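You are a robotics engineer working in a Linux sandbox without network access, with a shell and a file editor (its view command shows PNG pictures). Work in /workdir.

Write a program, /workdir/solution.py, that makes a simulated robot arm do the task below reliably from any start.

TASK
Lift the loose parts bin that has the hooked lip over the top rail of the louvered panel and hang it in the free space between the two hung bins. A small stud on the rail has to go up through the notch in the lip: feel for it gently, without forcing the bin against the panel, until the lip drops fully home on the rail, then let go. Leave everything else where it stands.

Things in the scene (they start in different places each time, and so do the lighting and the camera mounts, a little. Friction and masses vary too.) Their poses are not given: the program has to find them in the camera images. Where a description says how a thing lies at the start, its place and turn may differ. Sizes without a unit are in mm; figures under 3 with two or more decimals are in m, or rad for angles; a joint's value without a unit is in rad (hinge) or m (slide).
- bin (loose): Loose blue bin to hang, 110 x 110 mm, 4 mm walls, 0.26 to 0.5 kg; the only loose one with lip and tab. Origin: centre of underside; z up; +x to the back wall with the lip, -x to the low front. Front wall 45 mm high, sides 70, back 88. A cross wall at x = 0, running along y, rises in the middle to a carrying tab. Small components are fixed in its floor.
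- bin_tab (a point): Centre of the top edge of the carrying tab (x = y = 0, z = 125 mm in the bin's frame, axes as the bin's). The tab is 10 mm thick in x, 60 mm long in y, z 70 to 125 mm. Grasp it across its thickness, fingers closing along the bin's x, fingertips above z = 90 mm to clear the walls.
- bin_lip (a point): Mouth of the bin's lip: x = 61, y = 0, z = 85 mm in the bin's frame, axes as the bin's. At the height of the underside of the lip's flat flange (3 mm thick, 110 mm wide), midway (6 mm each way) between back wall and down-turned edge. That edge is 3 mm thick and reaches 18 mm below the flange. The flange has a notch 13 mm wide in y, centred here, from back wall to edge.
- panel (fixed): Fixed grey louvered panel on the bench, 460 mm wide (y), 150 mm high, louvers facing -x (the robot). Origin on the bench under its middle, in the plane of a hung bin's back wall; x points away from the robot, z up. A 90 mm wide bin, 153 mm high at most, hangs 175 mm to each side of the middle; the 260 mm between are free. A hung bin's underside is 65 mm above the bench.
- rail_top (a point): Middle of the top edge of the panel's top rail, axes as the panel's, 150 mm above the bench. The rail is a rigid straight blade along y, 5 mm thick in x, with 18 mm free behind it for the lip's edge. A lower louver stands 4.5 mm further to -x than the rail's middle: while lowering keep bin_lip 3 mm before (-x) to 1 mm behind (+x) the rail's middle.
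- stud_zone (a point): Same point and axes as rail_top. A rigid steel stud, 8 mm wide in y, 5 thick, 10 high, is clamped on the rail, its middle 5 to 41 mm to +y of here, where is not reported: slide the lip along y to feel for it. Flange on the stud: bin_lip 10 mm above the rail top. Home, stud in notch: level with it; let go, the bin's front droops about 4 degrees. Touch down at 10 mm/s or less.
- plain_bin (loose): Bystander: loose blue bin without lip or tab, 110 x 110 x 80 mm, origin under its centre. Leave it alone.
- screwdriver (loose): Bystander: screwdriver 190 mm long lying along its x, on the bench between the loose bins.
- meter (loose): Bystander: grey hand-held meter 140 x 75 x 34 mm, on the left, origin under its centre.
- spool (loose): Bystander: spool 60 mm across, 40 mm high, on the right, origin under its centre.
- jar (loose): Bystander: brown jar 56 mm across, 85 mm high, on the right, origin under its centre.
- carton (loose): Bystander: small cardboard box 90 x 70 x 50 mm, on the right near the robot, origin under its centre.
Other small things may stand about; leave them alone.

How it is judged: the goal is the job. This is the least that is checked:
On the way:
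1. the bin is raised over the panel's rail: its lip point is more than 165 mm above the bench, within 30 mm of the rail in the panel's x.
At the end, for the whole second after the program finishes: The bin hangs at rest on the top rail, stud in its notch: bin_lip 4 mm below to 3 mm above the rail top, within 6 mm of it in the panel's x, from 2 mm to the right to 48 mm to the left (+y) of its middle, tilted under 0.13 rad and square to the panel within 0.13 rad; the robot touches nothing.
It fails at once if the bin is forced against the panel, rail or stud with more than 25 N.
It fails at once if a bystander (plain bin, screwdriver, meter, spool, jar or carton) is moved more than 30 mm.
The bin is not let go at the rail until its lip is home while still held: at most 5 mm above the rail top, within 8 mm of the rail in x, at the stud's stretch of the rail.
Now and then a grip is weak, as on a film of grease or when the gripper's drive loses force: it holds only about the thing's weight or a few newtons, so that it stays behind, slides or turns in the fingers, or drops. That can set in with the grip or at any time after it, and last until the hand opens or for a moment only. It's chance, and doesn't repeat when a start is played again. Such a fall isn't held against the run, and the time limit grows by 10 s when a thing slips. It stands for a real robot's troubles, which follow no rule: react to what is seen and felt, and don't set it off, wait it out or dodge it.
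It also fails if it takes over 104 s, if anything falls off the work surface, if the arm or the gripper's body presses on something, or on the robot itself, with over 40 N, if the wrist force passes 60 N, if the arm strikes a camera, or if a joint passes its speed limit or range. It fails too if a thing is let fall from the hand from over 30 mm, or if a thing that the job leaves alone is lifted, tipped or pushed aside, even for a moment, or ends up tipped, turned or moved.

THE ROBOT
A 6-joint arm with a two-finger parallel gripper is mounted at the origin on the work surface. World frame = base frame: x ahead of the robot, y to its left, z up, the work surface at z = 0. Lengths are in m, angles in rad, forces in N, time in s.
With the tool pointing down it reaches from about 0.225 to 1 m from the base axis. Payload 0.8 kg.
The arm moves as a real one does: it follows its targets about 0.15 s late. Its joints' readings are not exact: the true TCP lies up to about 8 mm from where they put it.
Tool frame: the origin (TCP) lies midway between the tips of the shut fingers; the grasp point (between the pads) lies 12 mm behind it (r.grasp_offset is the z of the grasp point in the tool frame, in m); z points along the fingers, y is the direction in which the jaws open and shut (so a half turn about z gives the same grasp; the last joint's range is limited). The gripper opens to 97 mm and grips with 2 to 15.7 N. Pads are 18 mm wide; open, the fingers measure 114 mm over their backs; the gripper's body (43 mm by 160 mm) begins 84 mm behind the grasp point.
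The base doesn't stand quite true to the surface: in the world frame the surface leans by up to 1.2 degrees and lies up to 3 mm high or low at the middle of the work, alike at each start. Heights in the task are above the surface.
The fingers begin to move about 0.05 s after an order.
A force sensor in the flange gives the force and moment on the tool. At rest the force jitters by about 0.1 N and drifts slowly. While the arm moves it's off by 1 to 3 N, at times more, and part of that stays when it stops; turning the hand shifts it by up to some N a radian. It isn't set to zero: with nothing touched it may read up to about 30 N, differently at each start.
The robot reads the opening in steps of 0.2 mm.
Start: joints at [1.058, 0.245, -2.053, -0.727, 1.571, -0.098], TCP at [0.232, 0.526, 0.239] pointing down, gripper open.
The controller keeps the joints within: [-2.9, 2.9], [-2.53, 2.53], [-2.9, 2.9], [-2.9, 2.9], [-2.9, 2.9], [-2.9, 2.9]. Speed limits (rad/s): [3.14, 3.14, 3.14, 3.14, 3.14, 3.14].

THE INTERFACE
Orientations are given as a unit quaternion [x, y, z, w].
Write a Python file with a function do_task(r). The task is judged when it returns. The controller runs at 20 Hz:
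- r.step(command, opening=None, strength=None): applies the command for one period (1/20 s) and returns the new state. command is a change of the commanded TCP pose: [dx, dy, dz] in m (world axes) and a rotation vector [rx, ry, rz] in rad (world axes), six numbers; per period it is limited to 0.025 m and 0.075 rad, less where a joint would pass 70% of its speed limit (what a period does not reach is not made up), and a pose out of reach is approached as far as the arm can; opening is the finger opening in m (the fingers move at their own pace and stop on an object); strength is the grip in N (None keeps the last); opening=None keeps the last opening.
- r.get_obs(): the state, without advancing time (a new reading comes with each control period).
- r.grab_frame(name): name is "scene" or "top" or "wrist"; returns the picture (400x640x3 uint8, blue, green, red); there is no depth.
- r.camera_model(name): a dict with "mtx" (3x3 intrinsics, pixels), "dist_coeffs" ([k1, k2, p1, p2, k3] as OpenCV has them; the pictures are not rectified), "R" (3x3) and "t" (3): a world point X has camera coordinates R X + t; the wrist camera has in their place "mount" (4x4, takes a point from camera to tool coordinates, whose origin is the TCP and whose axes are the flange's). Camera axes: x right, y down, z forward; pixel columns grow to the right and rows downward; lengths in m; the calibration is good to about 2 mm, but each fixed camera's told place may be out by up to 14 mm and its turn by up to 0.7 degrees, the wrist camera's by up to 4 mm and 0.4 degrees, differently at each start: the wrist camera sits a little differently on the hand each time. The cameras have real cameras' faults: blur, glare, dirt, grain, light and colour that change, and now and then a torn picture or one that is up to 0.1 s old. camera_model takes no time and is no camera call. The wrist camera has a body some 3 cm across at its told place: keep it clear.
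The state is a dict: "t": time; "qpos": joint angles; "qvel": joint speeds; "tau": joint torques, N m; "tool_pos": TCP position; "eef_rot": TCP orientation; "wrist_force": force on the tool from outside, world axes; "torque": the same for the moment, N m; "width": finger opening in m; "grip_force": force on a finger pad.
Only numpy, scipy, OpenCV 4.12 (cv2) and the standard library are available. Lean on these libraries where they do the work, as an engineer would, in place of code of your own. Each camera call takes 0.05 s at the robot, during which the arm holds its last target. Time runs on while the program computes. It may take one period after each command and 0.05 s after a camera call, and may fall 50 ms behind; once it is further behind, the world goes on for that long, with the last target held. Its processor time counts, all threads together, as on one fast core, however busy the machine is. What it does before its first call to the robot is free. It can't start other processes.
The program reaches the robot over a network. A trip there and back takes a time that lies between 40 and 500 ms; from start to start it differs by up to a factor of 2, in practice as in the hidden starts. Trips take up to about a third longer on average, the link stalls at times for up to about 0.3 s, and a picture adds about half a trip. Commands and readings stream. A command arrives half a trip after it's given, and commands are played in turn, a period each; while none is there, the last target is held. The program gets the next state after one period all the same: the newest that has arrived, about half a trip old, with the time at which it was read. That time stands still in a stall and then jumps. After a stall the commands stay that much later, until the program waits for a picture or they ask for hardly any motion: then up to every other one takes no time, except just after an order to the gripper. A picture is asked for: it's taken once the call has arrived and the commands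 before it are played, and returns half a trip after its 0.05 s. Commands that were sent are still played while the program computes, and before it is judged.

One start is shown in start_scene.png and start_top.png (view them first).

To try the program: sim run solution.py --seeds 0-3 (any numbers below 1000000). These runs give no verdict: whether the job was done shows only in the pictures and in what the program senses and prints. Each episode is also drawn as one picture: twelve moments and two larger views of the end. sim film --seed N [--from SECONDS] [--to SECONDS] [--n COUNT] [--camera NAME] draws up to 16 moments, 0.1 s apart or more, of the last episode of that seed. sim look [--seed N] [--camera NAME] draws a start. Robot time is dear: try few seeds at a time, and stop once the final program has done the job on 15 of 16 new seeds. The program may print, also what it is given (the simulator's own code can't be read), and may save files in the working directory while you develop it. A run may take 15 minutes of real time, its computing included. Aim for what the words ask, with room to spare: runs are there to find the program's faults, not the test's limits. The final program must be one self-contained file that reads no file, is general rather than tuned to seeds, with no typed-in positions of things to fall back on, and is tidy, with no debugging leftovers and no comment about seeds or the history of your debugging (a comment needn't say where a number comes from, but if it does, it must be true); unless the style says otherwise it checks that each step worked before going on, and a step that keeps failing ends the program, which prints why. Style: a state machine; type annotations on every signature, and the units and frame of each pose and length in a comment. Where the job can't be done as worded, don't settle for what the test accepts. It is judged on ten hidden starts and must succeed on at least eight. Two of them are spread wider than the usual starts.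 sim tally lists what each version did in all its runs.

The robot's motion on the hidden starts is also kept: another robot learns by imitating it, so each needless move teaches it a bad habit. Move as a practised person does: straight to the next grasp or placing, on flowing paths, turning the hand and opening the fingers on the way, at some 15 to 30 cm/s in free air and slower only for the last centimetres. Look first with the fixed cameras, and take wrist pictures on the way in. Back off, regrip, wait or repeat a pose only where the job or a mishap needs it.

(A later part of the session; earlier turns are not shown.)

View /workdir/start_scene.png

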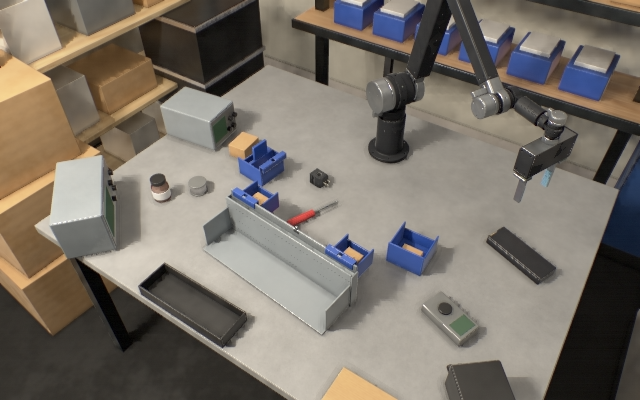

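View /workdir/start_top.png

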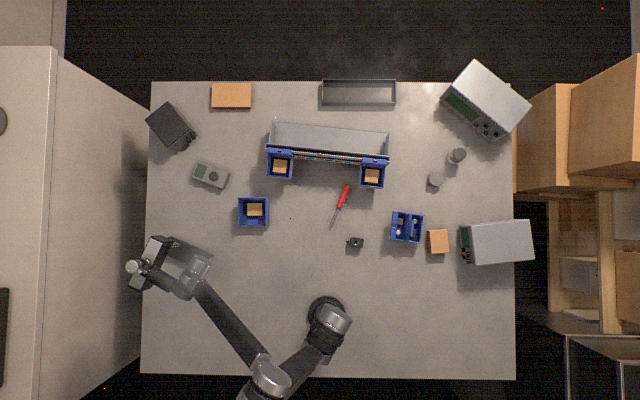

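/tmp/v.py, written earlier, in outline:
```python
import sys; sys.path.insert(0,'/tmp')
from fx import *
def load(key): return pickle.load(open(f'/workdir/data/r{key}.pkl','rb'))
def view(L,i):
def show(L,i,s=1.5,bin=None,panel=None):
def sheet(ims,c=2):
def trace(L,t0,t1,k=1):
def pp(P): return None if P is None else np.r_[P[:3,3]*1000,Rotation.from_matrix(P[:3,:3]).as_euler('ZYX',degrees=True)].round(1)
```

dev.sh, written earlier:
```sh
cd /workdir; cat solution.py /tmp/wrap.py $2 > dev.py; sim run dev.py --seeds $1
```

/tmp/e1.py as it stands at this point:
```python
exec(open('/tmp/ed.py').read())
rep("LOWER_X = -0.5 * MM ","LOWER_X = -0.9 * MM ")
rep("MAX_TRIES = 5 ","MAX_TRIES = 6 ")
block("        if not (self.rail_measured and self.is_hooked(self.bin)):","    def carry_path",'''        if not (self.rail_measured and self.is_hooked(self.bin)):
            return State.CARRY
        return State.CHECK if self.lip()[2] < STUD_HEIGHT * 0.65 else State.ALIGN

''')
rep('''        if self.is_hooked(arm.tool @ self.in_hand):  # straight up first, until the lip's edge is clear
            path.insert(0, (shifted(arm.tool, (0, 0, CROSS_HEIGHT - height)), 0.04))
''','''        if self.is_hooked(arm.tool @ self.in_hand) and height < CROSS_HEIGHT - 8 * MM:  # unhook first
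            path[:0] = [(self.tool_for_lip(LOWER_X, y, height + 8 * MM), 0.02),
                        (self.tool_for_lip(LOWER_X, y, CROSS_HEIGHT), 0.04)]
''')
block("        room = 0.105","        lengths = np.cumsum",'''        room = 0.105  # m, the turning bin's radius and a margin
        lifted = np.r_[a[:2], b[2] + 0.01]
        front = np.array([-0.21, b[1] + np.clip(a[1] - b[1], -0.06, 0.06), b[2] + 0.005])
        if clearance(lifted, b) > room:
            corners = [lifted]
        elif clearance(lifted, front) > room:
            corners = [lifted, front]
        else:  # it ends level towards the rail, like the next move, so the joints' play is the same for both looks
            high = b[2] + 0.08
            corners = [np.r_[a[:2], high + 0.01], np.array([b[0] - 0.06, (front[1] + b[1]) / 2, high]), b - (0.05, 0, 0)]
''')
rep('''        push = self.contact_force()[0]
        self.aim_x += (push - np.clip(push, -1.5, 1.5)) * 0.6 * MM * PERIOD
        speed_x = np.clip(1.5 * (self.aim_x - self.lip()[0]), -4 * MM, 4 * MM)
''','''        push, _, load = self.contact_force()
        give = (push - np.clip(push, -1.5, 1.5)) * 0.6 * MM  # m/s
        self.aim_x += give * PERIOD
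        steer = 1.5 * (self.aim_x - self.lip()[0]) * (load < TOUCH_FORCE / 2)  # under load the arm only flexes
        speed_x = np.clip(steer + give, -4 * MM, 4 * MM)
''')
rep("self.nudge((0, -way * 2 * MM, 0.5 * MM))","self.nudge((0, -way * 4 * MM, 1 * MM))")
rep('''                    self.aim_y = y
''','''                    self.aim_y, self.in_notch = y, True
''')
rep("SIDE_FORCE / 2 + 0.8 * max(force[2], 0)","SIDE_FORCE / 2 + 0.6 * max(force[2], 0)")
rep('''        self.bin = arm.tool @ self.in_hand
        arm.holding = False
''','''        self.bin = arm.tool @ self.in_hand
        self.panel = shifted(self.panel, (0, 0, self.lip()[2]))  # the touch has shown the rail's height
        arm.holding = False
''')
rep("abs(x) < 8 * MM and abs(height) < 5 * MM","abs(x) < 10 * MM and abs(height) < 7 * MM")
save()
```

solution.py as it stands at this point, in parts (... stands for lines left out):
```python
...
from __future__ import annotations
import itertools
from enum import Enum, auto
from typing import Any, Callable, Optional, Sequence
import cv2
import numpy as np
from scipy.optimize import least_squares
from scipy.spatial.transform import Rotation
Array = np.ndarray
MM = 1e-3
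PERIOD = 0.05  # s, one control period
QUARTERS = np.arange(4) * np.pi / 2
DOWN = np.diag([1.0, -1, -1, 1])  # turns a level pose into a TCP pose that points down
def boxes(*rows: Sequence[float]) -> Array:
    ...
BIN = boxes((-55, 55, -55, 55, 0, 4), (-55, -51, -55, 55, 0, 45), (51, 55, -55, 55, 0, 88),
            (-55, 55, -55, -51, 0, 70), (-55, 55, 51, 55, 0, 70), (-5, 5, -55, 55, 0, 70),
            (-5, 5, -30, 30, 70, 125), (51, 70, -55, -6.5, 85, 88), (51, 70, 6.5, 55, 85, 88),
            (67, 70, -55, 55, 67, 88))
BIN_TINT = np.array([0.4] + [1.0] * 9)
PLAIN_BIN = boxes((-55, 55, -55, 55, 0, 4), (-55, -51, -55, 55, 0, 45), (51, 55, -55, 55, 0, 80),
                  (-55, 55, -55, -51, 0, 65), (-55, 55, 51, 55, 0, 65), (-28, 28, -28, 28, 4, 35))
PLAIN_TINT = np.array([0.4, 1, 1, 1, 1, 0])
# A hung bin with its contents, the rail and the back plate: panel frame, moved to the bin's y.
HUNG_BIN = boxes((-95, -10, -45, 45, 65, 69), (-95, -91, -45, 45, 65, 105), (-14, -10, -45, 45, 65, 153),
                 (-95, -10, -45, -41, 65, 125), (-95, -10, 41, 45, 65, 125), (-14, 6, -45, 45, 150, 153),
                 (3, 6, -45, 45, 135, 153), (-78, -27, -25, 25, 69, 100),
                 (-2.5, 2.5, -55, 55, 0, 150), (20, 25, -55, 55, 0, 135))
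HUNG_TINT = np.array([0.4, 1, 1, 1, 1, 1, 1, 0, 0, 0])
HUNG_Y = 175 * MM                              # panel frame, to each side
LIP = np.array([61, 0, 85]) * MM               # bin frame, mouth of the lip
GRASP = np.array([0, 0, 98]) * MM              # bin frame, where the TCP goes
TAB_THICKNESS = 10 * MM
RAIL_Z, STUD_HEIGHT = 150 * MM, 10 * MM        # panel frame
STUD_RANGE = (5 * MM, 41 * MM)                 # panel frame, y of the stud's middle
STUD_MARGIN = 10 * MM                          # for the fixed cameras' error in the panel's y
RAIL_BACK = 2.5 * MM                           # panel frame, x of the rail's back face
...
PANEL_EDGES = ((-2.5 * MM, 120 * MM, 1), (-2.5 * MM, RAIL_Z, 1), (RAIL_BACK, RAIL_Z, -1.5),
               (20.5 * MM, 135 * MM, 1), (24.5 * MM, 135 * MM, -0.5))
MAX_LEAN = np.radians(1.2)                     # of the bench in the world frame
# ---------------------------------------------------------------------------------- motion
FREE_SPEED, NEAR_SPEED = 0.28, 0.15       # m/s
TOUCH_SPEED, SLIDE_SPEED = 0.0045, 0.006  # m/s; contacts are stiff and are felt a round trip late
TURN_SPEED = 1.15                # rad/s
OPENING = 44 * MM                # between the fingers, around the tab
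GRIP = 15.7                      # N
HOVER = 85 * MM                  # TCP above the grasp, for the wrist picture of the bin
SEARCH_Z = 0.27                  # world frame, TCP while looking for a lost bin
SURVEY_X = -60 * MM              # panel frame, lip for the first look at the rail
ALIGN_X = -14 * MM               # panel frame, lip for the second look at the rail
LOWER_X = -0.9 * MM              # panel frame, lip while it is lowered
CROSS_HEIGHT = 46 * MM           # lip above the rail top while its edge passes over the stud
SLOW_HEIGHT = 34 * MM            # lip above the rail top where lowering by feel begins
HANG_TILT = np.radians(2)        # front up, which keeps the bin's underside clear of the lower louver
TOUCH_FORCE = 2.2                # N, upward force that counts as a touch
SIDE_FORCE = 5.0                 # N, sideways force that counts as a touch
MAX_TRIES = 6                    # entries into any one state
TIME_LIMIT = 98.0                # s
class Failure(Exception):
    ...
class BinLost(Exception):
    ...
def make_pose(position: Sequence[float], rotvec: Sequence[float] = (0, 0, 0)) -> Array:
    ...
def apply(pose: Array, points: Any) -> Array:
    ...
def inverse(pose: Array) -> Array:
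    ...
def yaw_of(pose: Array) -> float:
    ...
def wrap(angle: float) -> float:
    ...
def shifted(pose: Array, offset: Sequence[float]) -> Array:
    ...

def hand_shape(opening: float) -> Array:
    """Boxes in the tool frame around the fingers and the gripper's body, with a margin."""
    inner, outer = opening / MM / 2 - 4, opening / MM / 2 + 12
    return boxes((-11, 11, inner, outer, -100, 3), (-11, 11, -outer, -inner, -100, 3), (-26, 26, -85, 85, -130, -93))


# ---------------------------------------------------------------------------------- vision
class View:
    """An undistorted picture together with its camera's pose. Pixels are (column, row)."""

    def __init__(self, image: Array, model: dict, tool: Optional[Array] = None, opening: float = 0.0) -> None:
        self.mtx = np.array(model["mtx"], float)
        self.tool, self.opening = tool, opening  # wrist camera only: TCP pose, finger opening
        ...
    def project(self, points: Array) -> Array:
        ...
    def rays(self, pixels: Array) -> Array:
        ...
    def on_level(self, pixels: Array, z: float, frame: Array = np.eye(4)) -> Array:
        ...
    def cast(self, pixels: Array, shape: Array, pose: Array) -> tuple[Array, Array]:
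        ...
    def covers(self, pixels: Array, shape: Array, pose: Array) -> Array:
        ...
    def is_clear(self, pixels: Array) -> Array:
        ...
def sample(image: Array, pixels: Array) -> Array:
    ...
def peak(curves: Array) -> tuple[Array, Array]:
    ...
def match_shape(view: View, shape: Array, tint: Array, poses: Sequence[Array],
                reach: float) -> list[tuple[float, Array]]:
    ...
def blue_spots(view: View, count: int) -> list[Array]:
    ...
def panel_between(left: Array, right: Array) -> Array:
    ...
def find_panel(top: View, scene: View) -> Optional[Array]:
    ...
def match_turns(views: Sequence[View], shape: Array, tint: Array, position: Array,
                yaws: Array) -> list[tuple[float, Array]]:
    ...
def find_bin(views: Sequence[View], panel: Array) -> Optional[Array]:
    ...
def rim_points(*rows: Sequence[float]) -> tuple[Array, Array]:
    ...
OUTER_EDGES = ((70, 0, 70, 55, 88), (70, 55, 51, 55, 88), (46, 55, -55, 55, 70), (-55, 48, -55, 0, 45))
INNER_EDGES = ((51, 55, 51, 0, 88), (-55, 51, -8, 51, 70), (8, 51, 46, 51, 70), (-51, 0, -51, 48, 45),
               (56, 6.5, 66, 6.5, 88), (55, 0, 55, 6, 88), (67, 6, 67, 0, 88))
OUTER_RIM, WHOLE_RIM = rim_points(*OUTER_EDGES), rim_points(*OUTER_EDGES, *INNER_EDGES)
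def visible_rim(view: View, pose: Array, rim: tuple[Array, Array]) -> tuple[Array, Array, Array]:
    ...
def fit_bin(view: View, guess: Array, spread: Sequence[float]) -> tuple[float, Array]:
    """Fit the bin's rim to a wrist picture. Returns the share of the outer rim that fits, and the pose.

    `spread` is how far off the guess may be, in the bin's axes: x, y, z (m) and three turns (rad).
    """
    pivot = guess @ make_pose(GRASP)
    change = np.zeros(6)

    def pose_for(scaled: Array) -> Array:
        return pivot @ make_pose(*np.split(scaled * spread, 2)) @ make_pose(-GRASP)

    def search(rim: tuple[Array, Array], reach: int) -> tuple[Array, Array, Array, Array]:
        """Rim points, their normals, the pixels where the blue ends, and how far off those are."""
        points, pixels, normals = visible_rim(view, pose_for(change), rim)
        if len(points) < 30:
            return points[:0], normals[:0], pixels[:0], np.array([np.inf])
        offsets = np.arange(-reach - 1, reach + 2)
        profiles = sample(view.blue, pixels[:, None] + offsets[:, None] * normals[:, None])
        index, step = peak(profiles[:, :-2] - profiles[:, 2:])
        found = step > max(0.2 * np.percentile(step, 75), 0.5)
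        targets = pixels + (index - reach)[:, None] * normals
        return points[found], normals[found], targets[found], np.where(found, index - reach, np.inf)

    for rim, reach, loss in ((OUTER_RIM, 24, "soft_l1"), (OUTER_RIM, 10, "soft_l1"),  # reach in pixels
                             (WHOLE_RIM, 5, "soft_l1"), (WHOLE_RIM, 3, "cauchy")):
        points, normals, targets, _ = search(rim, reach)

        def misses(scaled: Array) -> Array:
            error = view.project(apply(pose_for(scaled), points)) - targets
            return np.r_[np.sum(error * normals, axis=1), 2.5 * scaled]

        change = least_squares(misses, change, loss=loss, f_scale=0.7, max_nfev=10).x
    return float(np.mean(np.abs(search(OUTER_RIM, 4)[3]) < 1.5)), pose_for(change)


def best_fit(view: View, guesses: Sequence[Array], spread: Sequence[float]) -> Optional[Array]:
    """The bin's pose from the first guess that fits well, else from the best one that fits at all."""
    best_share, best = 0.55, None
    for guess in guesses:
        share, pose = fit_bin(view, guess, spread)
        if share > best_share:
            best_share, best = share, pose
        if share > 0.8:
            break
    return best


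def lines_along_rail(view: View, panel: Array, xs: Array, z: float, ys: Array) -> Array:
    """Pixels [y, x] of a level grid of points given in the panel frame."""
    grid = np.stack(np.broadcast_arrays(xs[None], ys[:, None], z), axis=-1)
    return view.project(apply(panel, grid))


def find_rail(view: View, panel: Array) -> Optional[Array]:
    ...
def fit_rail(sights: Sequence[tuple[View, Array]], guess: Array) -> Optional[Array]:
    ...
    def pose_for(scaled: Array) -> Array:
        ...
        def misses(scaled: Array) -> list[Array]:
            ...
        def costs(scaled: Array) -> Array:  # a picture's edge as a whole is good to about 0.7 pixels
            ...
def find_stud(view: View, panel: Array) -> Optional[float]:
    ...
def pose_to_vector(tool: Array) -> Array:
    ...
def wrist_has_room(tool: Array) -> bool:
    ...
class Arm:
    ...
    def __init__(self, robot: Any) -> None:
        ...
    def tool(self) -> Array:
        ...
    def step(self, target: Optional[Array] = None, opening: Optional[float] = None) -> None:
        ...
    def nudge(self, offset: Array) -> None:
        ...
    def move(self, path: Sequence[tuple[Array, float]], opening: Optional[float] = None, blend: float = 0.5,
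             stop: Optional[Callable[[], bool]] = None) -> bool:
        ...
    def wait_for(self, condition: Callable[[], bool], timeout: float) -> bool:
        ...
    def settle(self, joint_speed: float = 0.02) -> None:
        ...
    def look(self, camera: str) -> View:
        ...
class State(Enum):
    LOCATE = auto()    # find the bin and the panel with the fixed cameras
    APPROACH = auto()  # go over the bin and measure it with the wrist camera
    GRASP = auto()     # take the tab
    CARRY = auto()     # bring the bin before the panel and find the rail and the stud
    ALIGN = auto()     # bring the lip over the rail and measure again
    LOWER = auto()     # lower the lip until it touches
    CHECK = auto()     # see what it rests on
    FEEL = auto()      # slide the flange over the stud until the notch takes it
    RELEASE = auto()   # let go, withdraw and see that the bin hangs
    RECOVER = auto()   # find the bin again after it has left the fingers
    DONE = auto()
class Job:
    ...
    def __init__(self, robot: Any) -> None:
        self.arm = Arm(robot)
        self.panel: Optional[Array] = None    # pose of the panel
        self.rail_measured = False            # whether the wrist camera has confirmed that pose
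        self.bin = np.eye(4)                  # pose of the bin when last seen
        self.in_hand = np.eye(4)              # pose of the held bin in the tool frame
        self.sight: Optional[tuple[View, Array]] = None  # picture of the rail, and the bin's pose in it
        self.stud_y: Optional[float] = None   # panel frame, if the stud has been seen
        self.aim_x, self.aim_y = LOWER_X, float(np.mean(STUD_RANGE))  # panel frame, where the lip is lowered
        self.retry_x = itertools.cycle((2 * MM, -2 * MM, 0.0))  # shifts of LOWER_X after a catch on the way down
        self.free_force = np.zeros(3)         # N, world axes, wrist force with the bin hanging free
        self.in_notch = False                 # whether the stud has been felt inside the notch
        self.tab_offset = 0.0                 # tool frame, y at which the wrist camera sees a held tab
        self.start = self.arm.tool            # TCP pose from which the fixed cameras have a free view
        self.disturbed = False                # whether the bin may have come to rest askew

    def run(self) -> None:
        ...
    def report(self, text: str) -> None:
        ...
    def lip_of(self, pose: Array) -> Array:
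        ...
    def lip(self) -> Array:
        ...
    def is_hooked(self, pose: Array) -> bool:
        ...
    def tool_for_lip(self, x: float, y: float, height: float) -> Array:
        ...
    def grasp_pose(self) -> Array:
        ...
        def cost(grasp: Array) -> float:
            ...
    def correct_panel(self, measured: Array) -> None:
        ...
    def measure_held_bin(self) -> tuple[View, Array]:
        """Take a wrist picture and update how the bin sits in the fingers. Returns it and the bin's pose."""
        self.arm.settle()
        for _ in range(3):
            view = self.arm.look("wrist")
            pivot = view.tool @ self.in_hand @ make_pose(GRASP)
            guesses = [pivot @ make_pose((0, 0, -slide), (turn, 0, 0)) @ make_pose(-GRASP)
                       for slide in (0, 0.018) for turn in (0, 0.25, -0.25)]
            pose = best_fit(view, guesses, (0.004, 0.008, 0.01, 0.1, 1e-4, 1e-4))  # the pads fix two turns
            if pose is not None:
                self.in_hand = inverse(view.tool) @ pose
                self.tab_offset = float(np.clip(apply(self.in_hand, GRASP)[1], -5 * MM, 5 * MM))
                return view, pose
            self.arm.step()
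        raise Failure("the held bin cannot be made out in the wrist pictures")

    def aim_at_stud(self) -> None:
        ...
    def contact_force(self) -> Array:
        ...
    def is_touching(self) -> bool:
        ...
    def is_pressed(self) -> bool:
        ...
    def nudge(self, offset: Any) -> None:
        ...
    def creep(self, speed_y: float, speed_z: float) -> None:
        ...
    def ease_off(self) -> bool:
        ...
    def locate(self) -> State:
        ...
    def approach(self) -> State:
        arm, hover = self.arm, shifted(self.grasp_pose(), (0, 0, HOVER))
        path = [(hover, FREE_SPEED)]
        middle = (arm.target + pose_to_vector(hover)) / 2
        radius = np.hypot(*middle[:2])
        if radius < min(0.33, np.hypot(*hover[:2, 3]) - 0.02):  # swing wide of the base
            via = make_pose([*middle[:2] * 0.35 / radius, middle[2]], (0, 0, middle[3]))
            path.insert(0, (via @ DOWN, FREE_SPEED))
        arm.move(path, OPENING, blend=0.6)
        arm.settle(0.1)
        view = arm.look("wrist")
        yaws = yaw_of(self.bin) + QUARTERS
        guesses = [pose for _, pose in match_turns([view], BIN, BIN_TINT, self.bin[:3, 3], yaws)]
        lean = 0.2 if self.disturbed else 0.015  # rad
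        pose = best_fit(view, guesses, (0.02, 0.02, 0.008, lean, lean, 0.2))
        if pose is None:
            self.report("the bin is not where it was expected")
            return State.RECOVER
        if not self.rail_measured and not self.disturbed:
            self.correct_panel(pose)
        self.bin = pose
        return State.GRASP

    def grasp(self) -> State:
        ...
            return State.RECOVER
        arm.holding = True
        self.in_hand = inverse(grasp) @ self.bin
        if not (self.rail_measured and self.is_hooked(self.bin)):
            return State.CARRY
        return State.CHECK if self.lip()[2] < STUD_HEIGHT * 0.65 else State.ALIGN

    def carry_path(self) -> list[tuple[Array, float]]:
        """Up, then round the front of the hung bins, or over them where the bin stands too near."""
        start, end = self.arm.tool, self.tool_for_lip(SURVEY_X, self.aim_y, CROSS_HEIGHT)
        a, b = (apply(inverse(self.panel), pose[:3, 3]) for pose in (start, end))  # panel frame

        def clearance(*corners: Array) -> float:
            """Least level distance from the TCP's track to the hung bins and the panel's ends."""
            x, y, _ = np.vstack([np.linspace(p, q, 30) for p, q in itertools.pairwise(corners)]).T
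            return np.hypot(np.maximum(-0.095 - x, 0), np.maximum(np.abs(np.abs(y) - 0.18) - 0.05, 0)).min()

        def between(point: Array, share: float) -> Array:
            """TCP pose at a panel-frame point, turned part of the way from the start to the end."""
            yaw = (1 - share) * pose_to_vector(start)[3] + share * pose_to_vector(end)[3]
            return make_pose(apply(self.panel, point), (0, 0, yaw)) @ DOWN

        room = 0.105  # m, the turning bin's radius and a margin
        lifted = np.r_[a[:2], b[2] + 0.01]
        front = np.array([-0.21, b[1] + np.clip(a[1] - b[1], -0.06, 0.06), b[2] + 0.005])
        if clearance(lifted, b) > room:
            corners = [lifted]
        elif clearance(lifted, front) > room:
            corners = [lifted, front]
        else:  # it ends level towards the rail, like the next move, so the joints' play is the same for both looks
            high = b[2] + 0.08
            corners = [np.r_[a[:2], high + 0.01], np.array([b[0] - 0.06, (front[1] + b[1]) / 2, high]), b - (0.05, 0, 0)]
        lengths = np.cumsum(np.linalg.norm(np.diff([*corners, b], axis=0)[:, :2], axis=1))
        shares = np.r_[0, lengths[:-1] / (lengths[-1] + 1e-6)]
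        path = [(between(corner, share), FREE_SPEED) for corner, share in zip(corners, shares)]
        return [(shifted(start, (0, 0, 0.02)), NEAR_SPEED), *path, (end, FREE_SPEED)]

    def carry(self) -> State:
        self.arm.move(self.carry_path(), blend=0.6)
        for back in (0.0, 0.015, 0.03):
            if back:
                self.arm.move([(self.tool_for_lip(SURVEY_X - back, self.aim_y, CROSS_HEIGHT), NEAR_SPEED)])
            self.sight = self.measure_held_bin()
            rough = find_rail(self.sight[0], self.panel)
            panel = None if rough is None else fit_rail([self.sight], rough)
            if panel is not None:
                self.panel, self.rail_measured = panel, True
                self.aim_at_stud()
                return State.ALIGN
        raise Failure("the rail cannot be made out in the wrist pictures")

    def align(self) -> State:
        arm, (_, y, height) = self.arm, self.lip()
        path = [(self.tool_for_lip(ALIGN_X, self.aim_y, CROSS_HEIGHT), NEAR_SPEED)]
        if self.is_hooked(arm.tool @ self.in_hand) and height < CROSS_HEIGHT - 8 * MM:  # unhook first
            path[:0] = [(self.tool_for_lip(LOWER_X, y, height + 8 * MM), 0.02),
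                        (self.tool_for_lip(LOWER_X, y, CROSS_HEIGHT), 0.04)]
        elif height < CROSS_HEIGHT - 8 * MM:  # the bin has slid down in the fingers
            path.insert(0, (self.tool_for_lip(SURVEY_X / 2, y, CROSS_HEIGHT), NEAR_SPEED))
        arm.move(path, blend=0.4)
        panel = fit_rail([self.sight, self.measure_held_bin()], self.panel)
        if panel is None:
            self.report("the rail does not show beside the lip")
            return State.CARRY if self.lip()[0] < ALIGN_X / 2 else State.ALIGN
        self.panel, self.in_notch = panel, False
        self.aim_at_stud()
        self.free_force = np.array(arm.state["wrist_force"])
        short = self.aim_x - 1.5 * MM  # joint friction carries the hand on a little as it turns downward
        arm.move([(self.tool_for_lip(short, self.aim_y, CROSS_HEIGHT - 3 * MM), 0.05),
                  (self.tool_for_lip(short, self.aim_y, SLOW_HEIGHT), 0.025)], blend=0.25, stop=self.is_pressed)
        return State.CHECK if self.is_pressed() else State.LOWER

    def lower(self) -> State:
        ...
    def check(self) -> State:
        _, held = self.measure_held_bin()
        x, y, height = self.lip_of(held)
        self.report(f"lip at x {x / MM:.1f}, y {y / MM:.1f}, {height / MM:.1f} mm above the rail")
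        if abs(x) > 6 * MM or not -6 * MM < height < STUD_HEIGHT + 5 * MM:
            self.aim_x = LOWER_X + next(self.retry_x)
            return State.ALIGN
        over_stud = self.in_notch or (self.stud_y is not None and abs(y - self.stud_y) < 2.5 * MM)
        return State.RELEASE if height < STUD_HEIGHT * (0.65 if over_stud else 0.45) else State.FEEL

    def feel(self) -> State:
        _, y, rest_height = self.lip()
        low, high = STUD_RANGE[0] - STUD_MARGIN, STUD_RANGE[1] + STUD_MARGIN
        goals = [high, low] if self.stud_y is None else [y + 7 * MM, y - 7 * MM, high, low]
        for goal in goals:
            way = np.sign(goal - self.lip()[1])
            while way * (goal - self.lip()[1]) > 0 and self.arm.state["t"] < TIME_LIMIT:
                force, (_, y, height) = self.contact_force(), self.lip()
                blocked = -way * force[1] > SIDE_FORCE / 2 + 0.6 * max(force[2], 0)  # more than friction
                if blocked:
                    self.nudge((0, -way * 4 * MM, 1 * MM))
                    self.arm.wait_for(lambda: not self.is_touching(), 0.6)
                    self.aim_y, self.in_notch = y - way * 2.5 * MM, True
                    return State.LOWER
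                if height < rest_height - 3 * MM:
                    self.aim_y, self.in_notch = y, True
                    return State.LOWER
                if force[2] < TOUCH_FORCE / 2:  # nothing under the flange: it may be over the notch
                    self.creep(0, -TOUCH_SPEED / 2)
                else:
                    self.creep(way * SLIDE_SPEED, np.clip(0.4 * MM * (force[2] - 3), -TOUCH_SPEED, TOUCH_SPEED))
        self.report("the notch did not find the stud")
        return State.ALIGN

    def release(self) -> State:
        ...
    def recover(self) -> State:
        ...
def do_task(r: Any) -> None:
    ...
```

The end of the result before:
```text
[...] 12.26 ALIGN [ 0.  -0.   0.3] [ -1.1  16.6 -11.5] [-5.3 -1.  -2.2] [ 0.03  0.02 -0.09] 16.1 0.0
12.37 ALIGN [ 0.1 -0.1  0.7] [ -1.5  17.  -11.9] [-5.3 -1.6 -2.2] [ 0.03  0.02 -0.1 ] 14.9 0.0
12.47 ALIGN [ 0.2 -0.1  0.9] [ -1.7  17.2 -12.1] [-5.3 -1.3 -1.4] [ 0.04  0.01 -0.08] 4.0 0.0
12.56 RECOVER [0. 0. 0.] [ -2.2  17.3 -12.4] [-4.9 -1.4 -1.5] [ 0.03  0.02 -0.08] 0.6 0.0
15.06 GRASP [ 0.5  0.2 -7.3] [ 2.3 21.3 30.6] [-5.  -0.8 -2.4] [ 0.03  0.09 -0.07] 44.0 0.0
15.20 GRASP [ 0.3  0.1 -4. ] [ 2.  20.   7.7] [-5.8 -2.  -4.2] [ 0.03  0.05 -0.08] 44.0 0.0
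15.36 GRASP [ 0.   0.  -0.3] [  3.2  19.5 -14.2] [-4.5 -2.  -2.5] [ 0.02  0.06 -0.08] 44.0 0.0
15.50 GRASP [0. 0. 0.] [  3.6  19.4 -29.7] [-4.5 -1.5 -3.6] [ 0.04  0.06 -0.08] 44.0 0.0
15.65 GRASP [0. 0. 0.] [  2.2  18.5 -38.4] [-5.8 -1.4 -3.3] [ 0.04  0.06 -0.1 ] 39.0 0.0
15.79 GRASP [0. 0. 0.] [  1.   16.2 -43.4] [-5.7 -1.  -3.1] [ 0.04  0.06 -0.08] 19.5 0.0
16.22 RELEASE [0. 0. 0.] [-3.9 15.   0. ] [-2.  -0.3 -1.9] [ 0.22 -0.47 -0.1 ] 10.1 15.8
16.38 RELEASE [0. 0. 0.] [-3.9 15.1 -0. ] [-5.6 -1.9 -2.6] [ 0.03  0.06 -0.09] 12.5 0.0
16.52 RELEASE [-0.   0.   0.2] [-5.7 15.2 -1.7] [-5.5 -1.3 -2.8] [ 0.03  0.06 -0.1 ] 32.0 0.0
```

```bash
cd /workdir; cat /tmp/h3.py > /tmp/h4.py; cat >> /tmp/h4.py <<'E'
_g=Job.grasp
def _gr(self):
    if self.disturbed: raise Failure('test end')
    return _g(self)
Job.grasp=_gr
E
bash /tmp/dev.sh 2 /tmp/h4.py | tail -5; cp data/r89297.pkl data/tipped.pkl
cd /tmp; cat > t3.py <<'E'
from v import *
import glob
def shares(v,P):
    o=[]
    for rim in (OUTER_RIM,WHOLE_RIM,rim_points(*INNER_EDGES[4:])):
        pts,px,n=visible_rim(v,P,rim)
        if len(pts)<2: o.append(0);continue
        pr=sample(v.blue,px[:,None]+np.arange(-5,6)[:,None]*n[:,None]);i,st=peak(pr[:,:-2]-pr[:,2:])
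        if not o: th=max(.2*np.percentile(st,75),.5)
        o.append(np.mean((st>th)&(np.abs(i-4)<1.5)))
    return '/'.join(str(int(100*x)) for x in o)
for f in sorted(glob.glob('/workdir/data/r*.pkl')):
    L=pickle.load(open(f,'rb'));print(f[15:-4],*[f"{e[1]}:{shares(view(L,e[1]),e[2][1])}" for e in L['ev'] if e[0]=='fit_bin'])
L=load(89297);events(L)
sheet([show(L,3),show(L,4),show(load(160067),5),show(load(75510),4)])
E
python3 t3.py
```

View /tmp/a.png

```text
    Stopped test end
    shares [1.0, 0.74, 0.55, 0.78, 0.65] stud []
    railz []
seed 2 drawn, picture: /workdir/pics/film_50_2.png
1 run
134328 2:99/84/75 3:88/51/0 4:90/61/43 5:95/63/50 6:97/58/62
160067 2:100/63/62 3:90/65/43 4:20/18/6 4:31/32/6 4:25/23/6 4:22/19/12 4:18/19/6 4:26/21/6 5:21/13/6 5:32/17/0 6:96/61/75 7:89/63/43 8:91/67/43 9:95/65/56 10:100/79/81
185532 2:98/78/75 3:96/70/68 4:97/74/75 5:97/74/75 6:98/77/75
197195 2:91/69/50 3:92/63/50 4:95/64/50 5:97/71/75 6:100/63/81
200219 2:100/75/75 3:89/83/37 4:92/86/50 5:94/87/50 6:95/85/75
20026 2:97/79/66 3:86/51/25 4:96/57/50 5:96/67/75 6:97/75/75
272685 2:100/92/75 4:100/88/75 5:97/90/75 6:91/85/75 7:90/82/56 8:97/89/75
307473 2:99/62/62 3:92/59/50 4:82/63/50 5:52/38/6 5:49/38/0 5:61/42/43 5:90/54/6 6:99/64/68 7:96/65/56 8:96/68/43
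41229 2:95/60/68 3:94/57/37 4:95/67/31 5:72/44/18 5:71/48/6 5:71/44/18 5:69/47/6 5:70/47/6 5:69/47/6 6:98/63/75
42735 2:74/53/43 3:89/68/50 4:91/77/50 5:94/78/50 6:98/68/81
75510 2:88/56/56 4:87/50/56 5:93/68/43 6:91/64/43 7:89/64/62 8:100/60/62
89297 2:85/71/66 4:72/38/0 4:49/26/0 4:75/38/0 4:64/31/0
find_panel 1 [577.4  20.5   0.   -8.    0.    0. ]
find_bin 1 [ 546.1 -330.7    0.    67.     0.     0. ]
fit_bin 2 1.0 [ 523.2 -326.   -11.4   67.2   -1.2    1.1] tool in bin [  9.2 -19.2 195.5 -90.1  -1.2 178.8]
find_bin 3 [345.4 -86.7   0.  -30.    0.    0. ]
fit_bin 4 0.74 [337.6 -77.4  11.3 -28.2  17.9   0.8] tool in bin [ -42.1   -1.5  168.4  -91.7   -0.4 -162. ]
fit_bin 4 0.55 [ 382.3  -90.6   35.4 -119.9   -0.8   16.2] tool in bin [ 16.5   9.5 152.3  -0.3   0.6 163.9]
fit_bin 4 0.78 [367.9 -96.4  33.7 151.4  -2.7  -0.2] tool in bin [  31.1    1.1  149.4   88.6   -0.2 -177.2]
fit_bin 4 0.65 [374.5 -97.4  -2.5  60.9   1.2  -1.3] tool in bin [ -7.9  25.8 187.6 179.1   1.  178.8]
```

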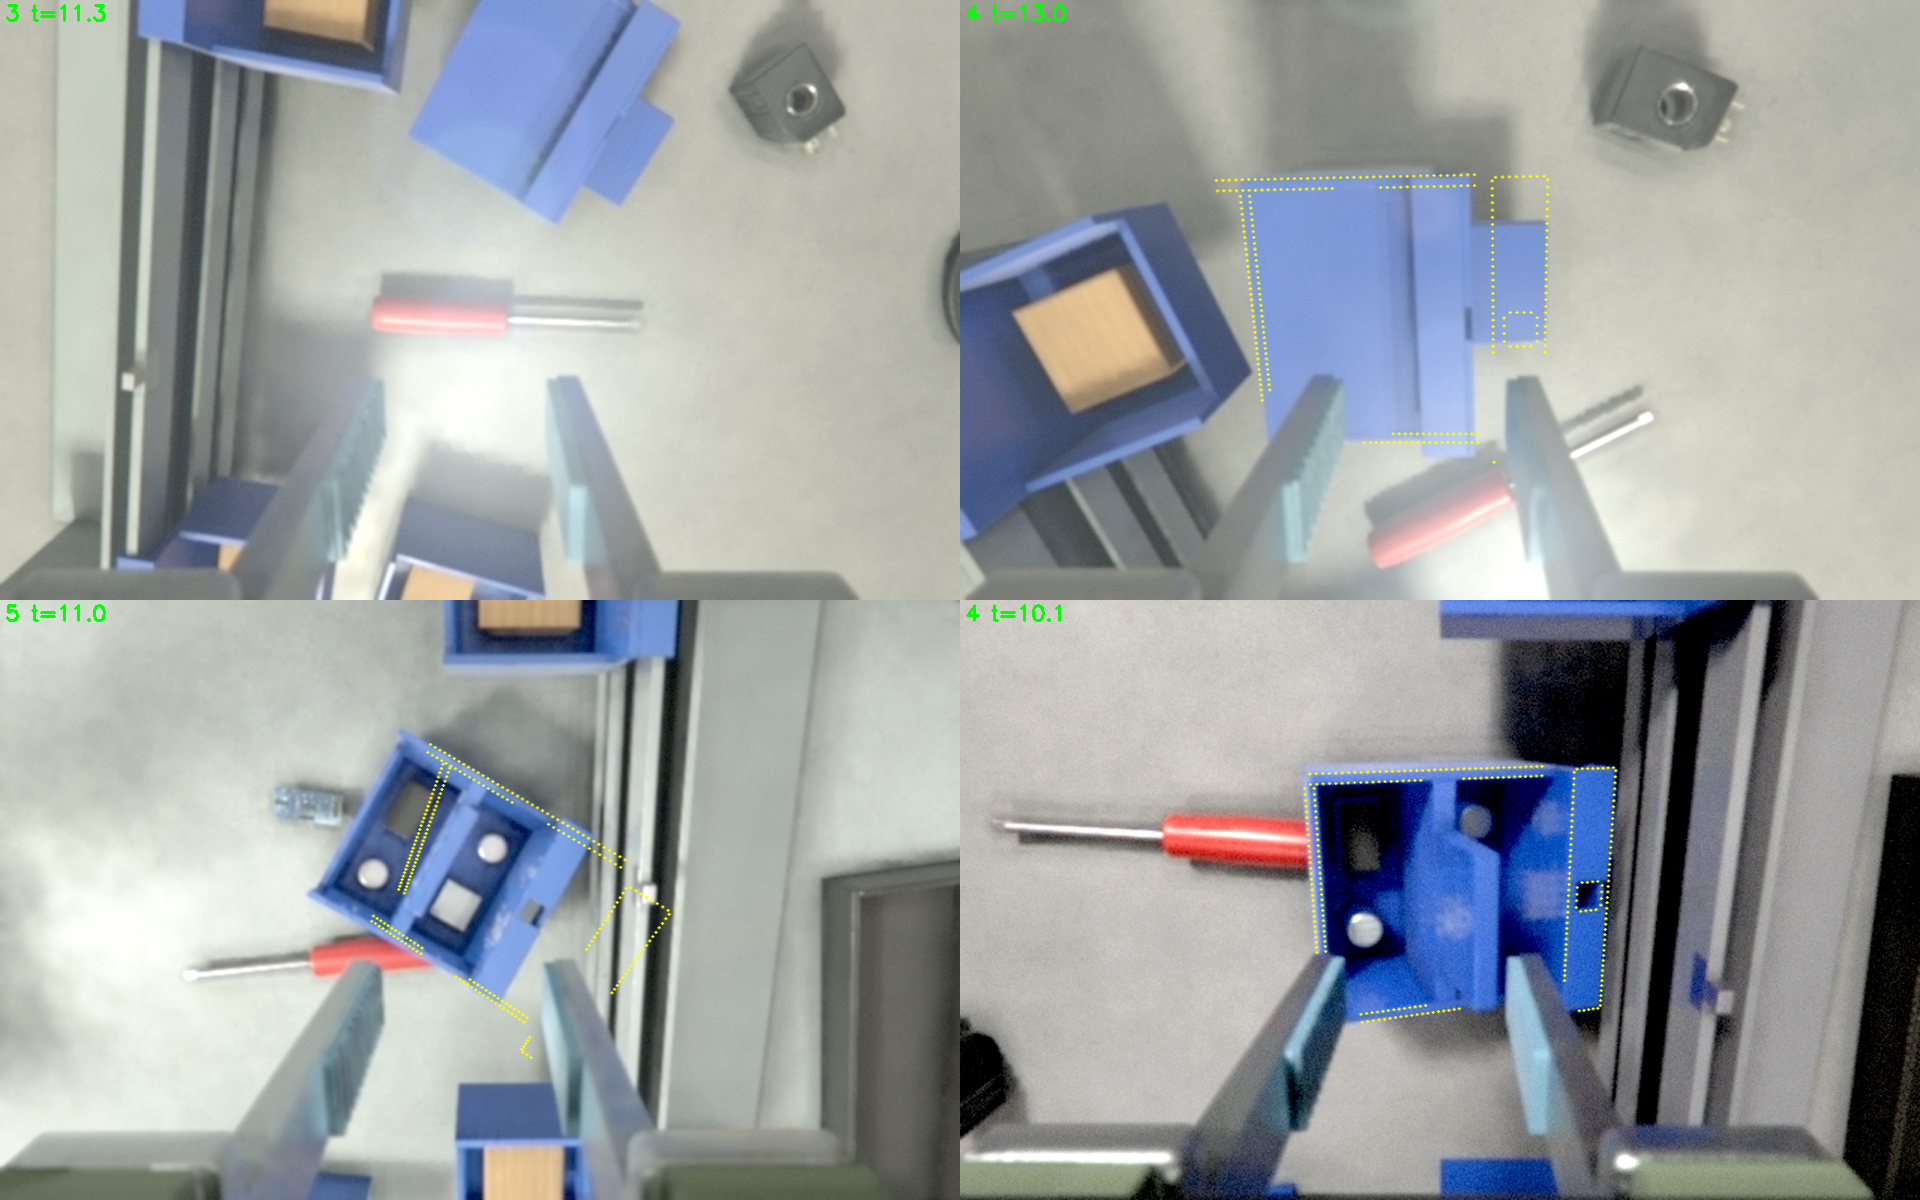

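```bash
cd /workdir; cat > /tmp/e1.py <<'E'
exec(open('/tmp/ed.py').read())
rep("Returns the share of the outer rim that fits, and the pose.","Returns the share of the rim that fits, and the pose.")
rep("    return float(np.mean(np.abs(search(OUTER_RIM, 4)[3]) < 1.5)), pose_for(change)",
"""    share = np.mean([np.mean(np.abs(search(rim, 4)[3]) < 1.5) for rim in (OUTER_RIM, WHOLE_RIM)])
    return float(share), pose_for(change)""")
block("def best_fit","def lines_along_rail",'''def best_fit(view: View, guesses: Sequence[Array], spread: Sequence[float], least: float = 0.48) -> Optional[Array]:
    """The bin's pose from the first guess that fits well, else from the best with a share above `least`."""
    best_share, best = least, None
    for guess in guesses:
        share, pose = fit_bin(view, guess, spread)
        if share > best_share:
            best_share, best = share, pose
        if share > 0.7:
            break
    return best


''')
rep('''        lean = 0.2 if self.disturbed else 0.015  # rad
        pose = best_fit(view, guesses, (0.02, 0.02, 0.008, lean, lean, 0.2))
''','''        if self.disturbed:  # it may lean on something, and must not be mistaken for upright if it lies over
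            pose = best_fit(view, guesses, (0.02, 0.02, 0.01, 0.2, 0.2, 0.2), least=0.65)
        else:
            pose = best_fit(view, guesses, (0.02, 0.02, 0.008, 0.015, 0.015, 0.2))
''')
rep('"the bin is not where it was expected"','"no upright bin is where it was expected"')
rep("for slide in (0, 0.018) for turn in (0, 0.25, -0.25)]","for turn in (0, 0.25, -0.25) for slide in (0, 0.012, 0.024)]")
rep("(0.004, 0.008, 0.01, 0.1, 1e-4, 1e-4)","(0.001, 0.008, 0.01, 0.1, 1e-4, 1e-4)")
block("    def carry_path","    def carry(self)",'''    def carry_path(self) -> list[tuple[Array, float]]:
        """Up, then level and by the shortest clear way round the hung bins, turning on the way."""
        start, end = self.arm.tool, self.tool_for_lip(SURVEY_X, np.mean(STUD_RANGE), CROSS_HEIGHT)
        a, b = (apply(inverse(self.panel), pose[:3, 3]) for pose in (start, end))  # panel frame
        lifted = np.r_[a[:2], b[2] + 0.008]
        away = from_panel(lifted)
        gap = np.linalg.norm(away)
        clear = lifted + away / gap * max(TURNING_ROOM - gap, 0)  # the bin must not turn before it is here
        side = np.sign(a[1] - b[1])
        posts = [np.array([x, y, b[2]]) for x, y in  # panel frame, round the hung bin on this side
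                 ((-0.15, side * 0.34), (-0.22, side * 0.27), (-0.22, b[1] + side * 0.05))]
        for count in range(len(posts) + 1):
            corners = [clear, *posts[len(posts) - count:], b]
            track = np.vstack([np.linspace(p, q, 20) for p, q in itertools.pairwise(corners)])
            if min(np.linalg.norm(from_panel(point)) for point in track) > TURNING_ROOM - 0.005:
                break
        travelled = np.r_[0, np.cumsum(np.linalg.norm(np.diff(corners, axis=0), axis=1))]
        yaws = np.interp(travelled, (0, travelled[-1]), (pose_to_vector(start)[3], pose_to_vector(end)[3]))
        turning = [make_pose(apply(self.panel, point), (0, 0, yaw)) @ DOWN
                   for point, yaw in zip([lifted, *corners[:-1]], [yaws[0], *yaws])]
        path = [(shifted(start, (0, 0, 0.02)), NEAR_SPEED), *((pose, FREE_SPEED) for pose in [*turning, end])]
        if self.disturbed and gap < TURNING_ROOM:  # a fallen bin's lip may lie under a louver or a hung bin
            out = self.panel[:3, :3] @ (clear - lifted) * 0.6
            path[:2] = [(shifted(start, out + (0, 0, 0.02)), NEAR_SPEED / 2), (shifted(turning[0], out), FREE_SPEED)]
        return path

''')
rep('''# ---------------------------------------------------------------------------------- vision''','''def from_panel(point: Array) -> Array:
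    """Level vector to a point from the nearest part of the panel and its hung bins (panel frame)."""
    offsets = (np.r_[point[:2] - np.clip(point[:2], box[:2, 0], box[:2, 1]), 0] for box in PANEL_FOOTPRINT)
    return min(offsets, key=np.linalg.norm) - (1e-9, 0, 0)


# ---------------------------------------------------------------------------------- vision''')
rep("HUNG_Y = 175","PANEL_FOOTPRINT = boxes((-5, 150, -230, 230, 0, 150), (-95, 0, 130, 230, 0, 150), (-95, 0, -230, -130, 0, 150))\nHUNG_Y = 175")
rep("SEARCH_Z = 0.27 ","TURNING_ROOM = 108 * MM          # from the tab to the panel or a hung bin, for the bin to turn freely\nSEARCH_Z = 0.27 ")
rep('''        self.in_notch = False                 # whether the stud has been felt inside the notch
''','''        self.home_below: Optional[float] = None  # lip height under which it is home, once the notch has been felt
''')
rep("self.panel, self.in_notch = panel, False","self.panel, self.home_below = panel, None")
rep("self.aim_y, self.in_notch = y - way * 2.5 * MM, True","self.aim_y, self.home_below = y - way * 2.5 * MM, 0.9 * STUD_HEIGHT")
rep("self.aim_y, self.in_notch = y, True","self.aim_y, self.home_below = y, rest_height - STUD_HEIGHT / 2")
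block("        over_stud = self.in_notch","    def feel",'''        over_stud = self.stud_y is not None and abs(y - self.stud_y) < 2.5 * MM
        home_below = STUD_HEIGHT * (0.65 if over_stud else 0.45) if self.home_below is None else self.home_below
        return State.RELEASE if height < home_below else State.FEEL

''')
save()
E
python3 /tmp/e1.py; cat > /tmp/t4.py <<'E'
from v import *
class R:
    def get_obs(s): return dict(tool_pos=np.zeros(3),eef_rot=[1,0,0,0],t=0)
im=np.full((700,1000,3),255,np.uint8);px=lambda p:(int(500-p[1]*1000),int(150-p[0]*1000))
for b in PANEL_FOOTPRINT: cv2.rectangle(im,px(b[:,0]),px(b[:,1]),(0,0,0),-1)
for x,y in ((-.03,-.35),(-.17,-.17),(-.17,.18),(-.3,.3),(-.3,-.35),(.03,.31),(-.15,-.3),(-.075,.02),(-.35,.1),(-.2,.4)):
    j=Job(R());j.panel=make_pose((.65,0,0));B=make_pose((.65+x,y,0),(0,0,2.));G=B@make_pose(GRASP,(0,0,np.pi/2))@DOWN
    j.arm.state=dict(tool_pos=G[:3,3],eef_rot=Rotation.from_matrix(G[:3,:3]).as_quat(),t=0);j.arm.target=pose_to_vector(G);j.in_hand=inverse(G)@B
    T=[];j.arm.step=lambda t,o:T.append(t)
    j.arm.move(j.carry_path(),blend=.6);T=np.array(T);T[:,0]-=.65
    cv2.polylines(im,[np.int32([px(t) for t in T])],False,(255,0,0),2)
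    tr=np.abs(T[:,3]-T[0,3])>.1;mv=np.hypot(*(T[:,:2]-T[0,:2]).T)>.01
    print(x,y,'t',len(T)*.05,'min gap turning',round(min(np.linalg.norm(from_panel(t)) for t in T[tr]),3),'rise at 1cm',round(T[mv][0,2]-T[0,2],3),'at 6deg',round(T[tr][0,2]-T[0,2],3))
cv2.imwrite('/tmp/a.png',im)
E
cd /tmp; python3 t4.py
```

View /tmp/a.png

```text
-0.03 -0.35 t 4.800000000000001 min gap turning 0.11 rise at 1cm 0.115 at 6deg 0.115
-0.17 -0.17 t 4.9 min gap turning 0.106 rise at 1cm 0.111 at 6deg 0.12
-0.17 0.18 t 4.9 min gap turning 0.106 rise at 1cm 0.111 at 6deg 0.12
-0.3 0.3 t 2.8000000000000003 min gap turning 0.107 rise at 1cm 0.111 at 6deg 0.115
-0.3 -0.35 t 4.800000000000001 min gap turning 0.11 rise at 1cm 0.116 at 6deg 0.116
0.03 0.31 t 4.9 min gap turning 0.104 rise at 1cm 0.111 at 6deg 0.12
-0.15 -0.3 t 4.8500000000000005 min gap turning 0.107 rise at 1cm 0.115 at 6deg 0.119
-0.075 0.02 t 4.95 min gap turning 0.104 rise at 1cm 0.111 at 6deg 0.121
-0.35 0.1 t 4.800000000000001 min gap turning 0.11 rise at 1cm 0.12 at 6deg 0.116
-0.2 0.4 t 2.8000000000000003 min gap turning 0.107 rise at 1cm 0.111 at 6deg 0.116
```

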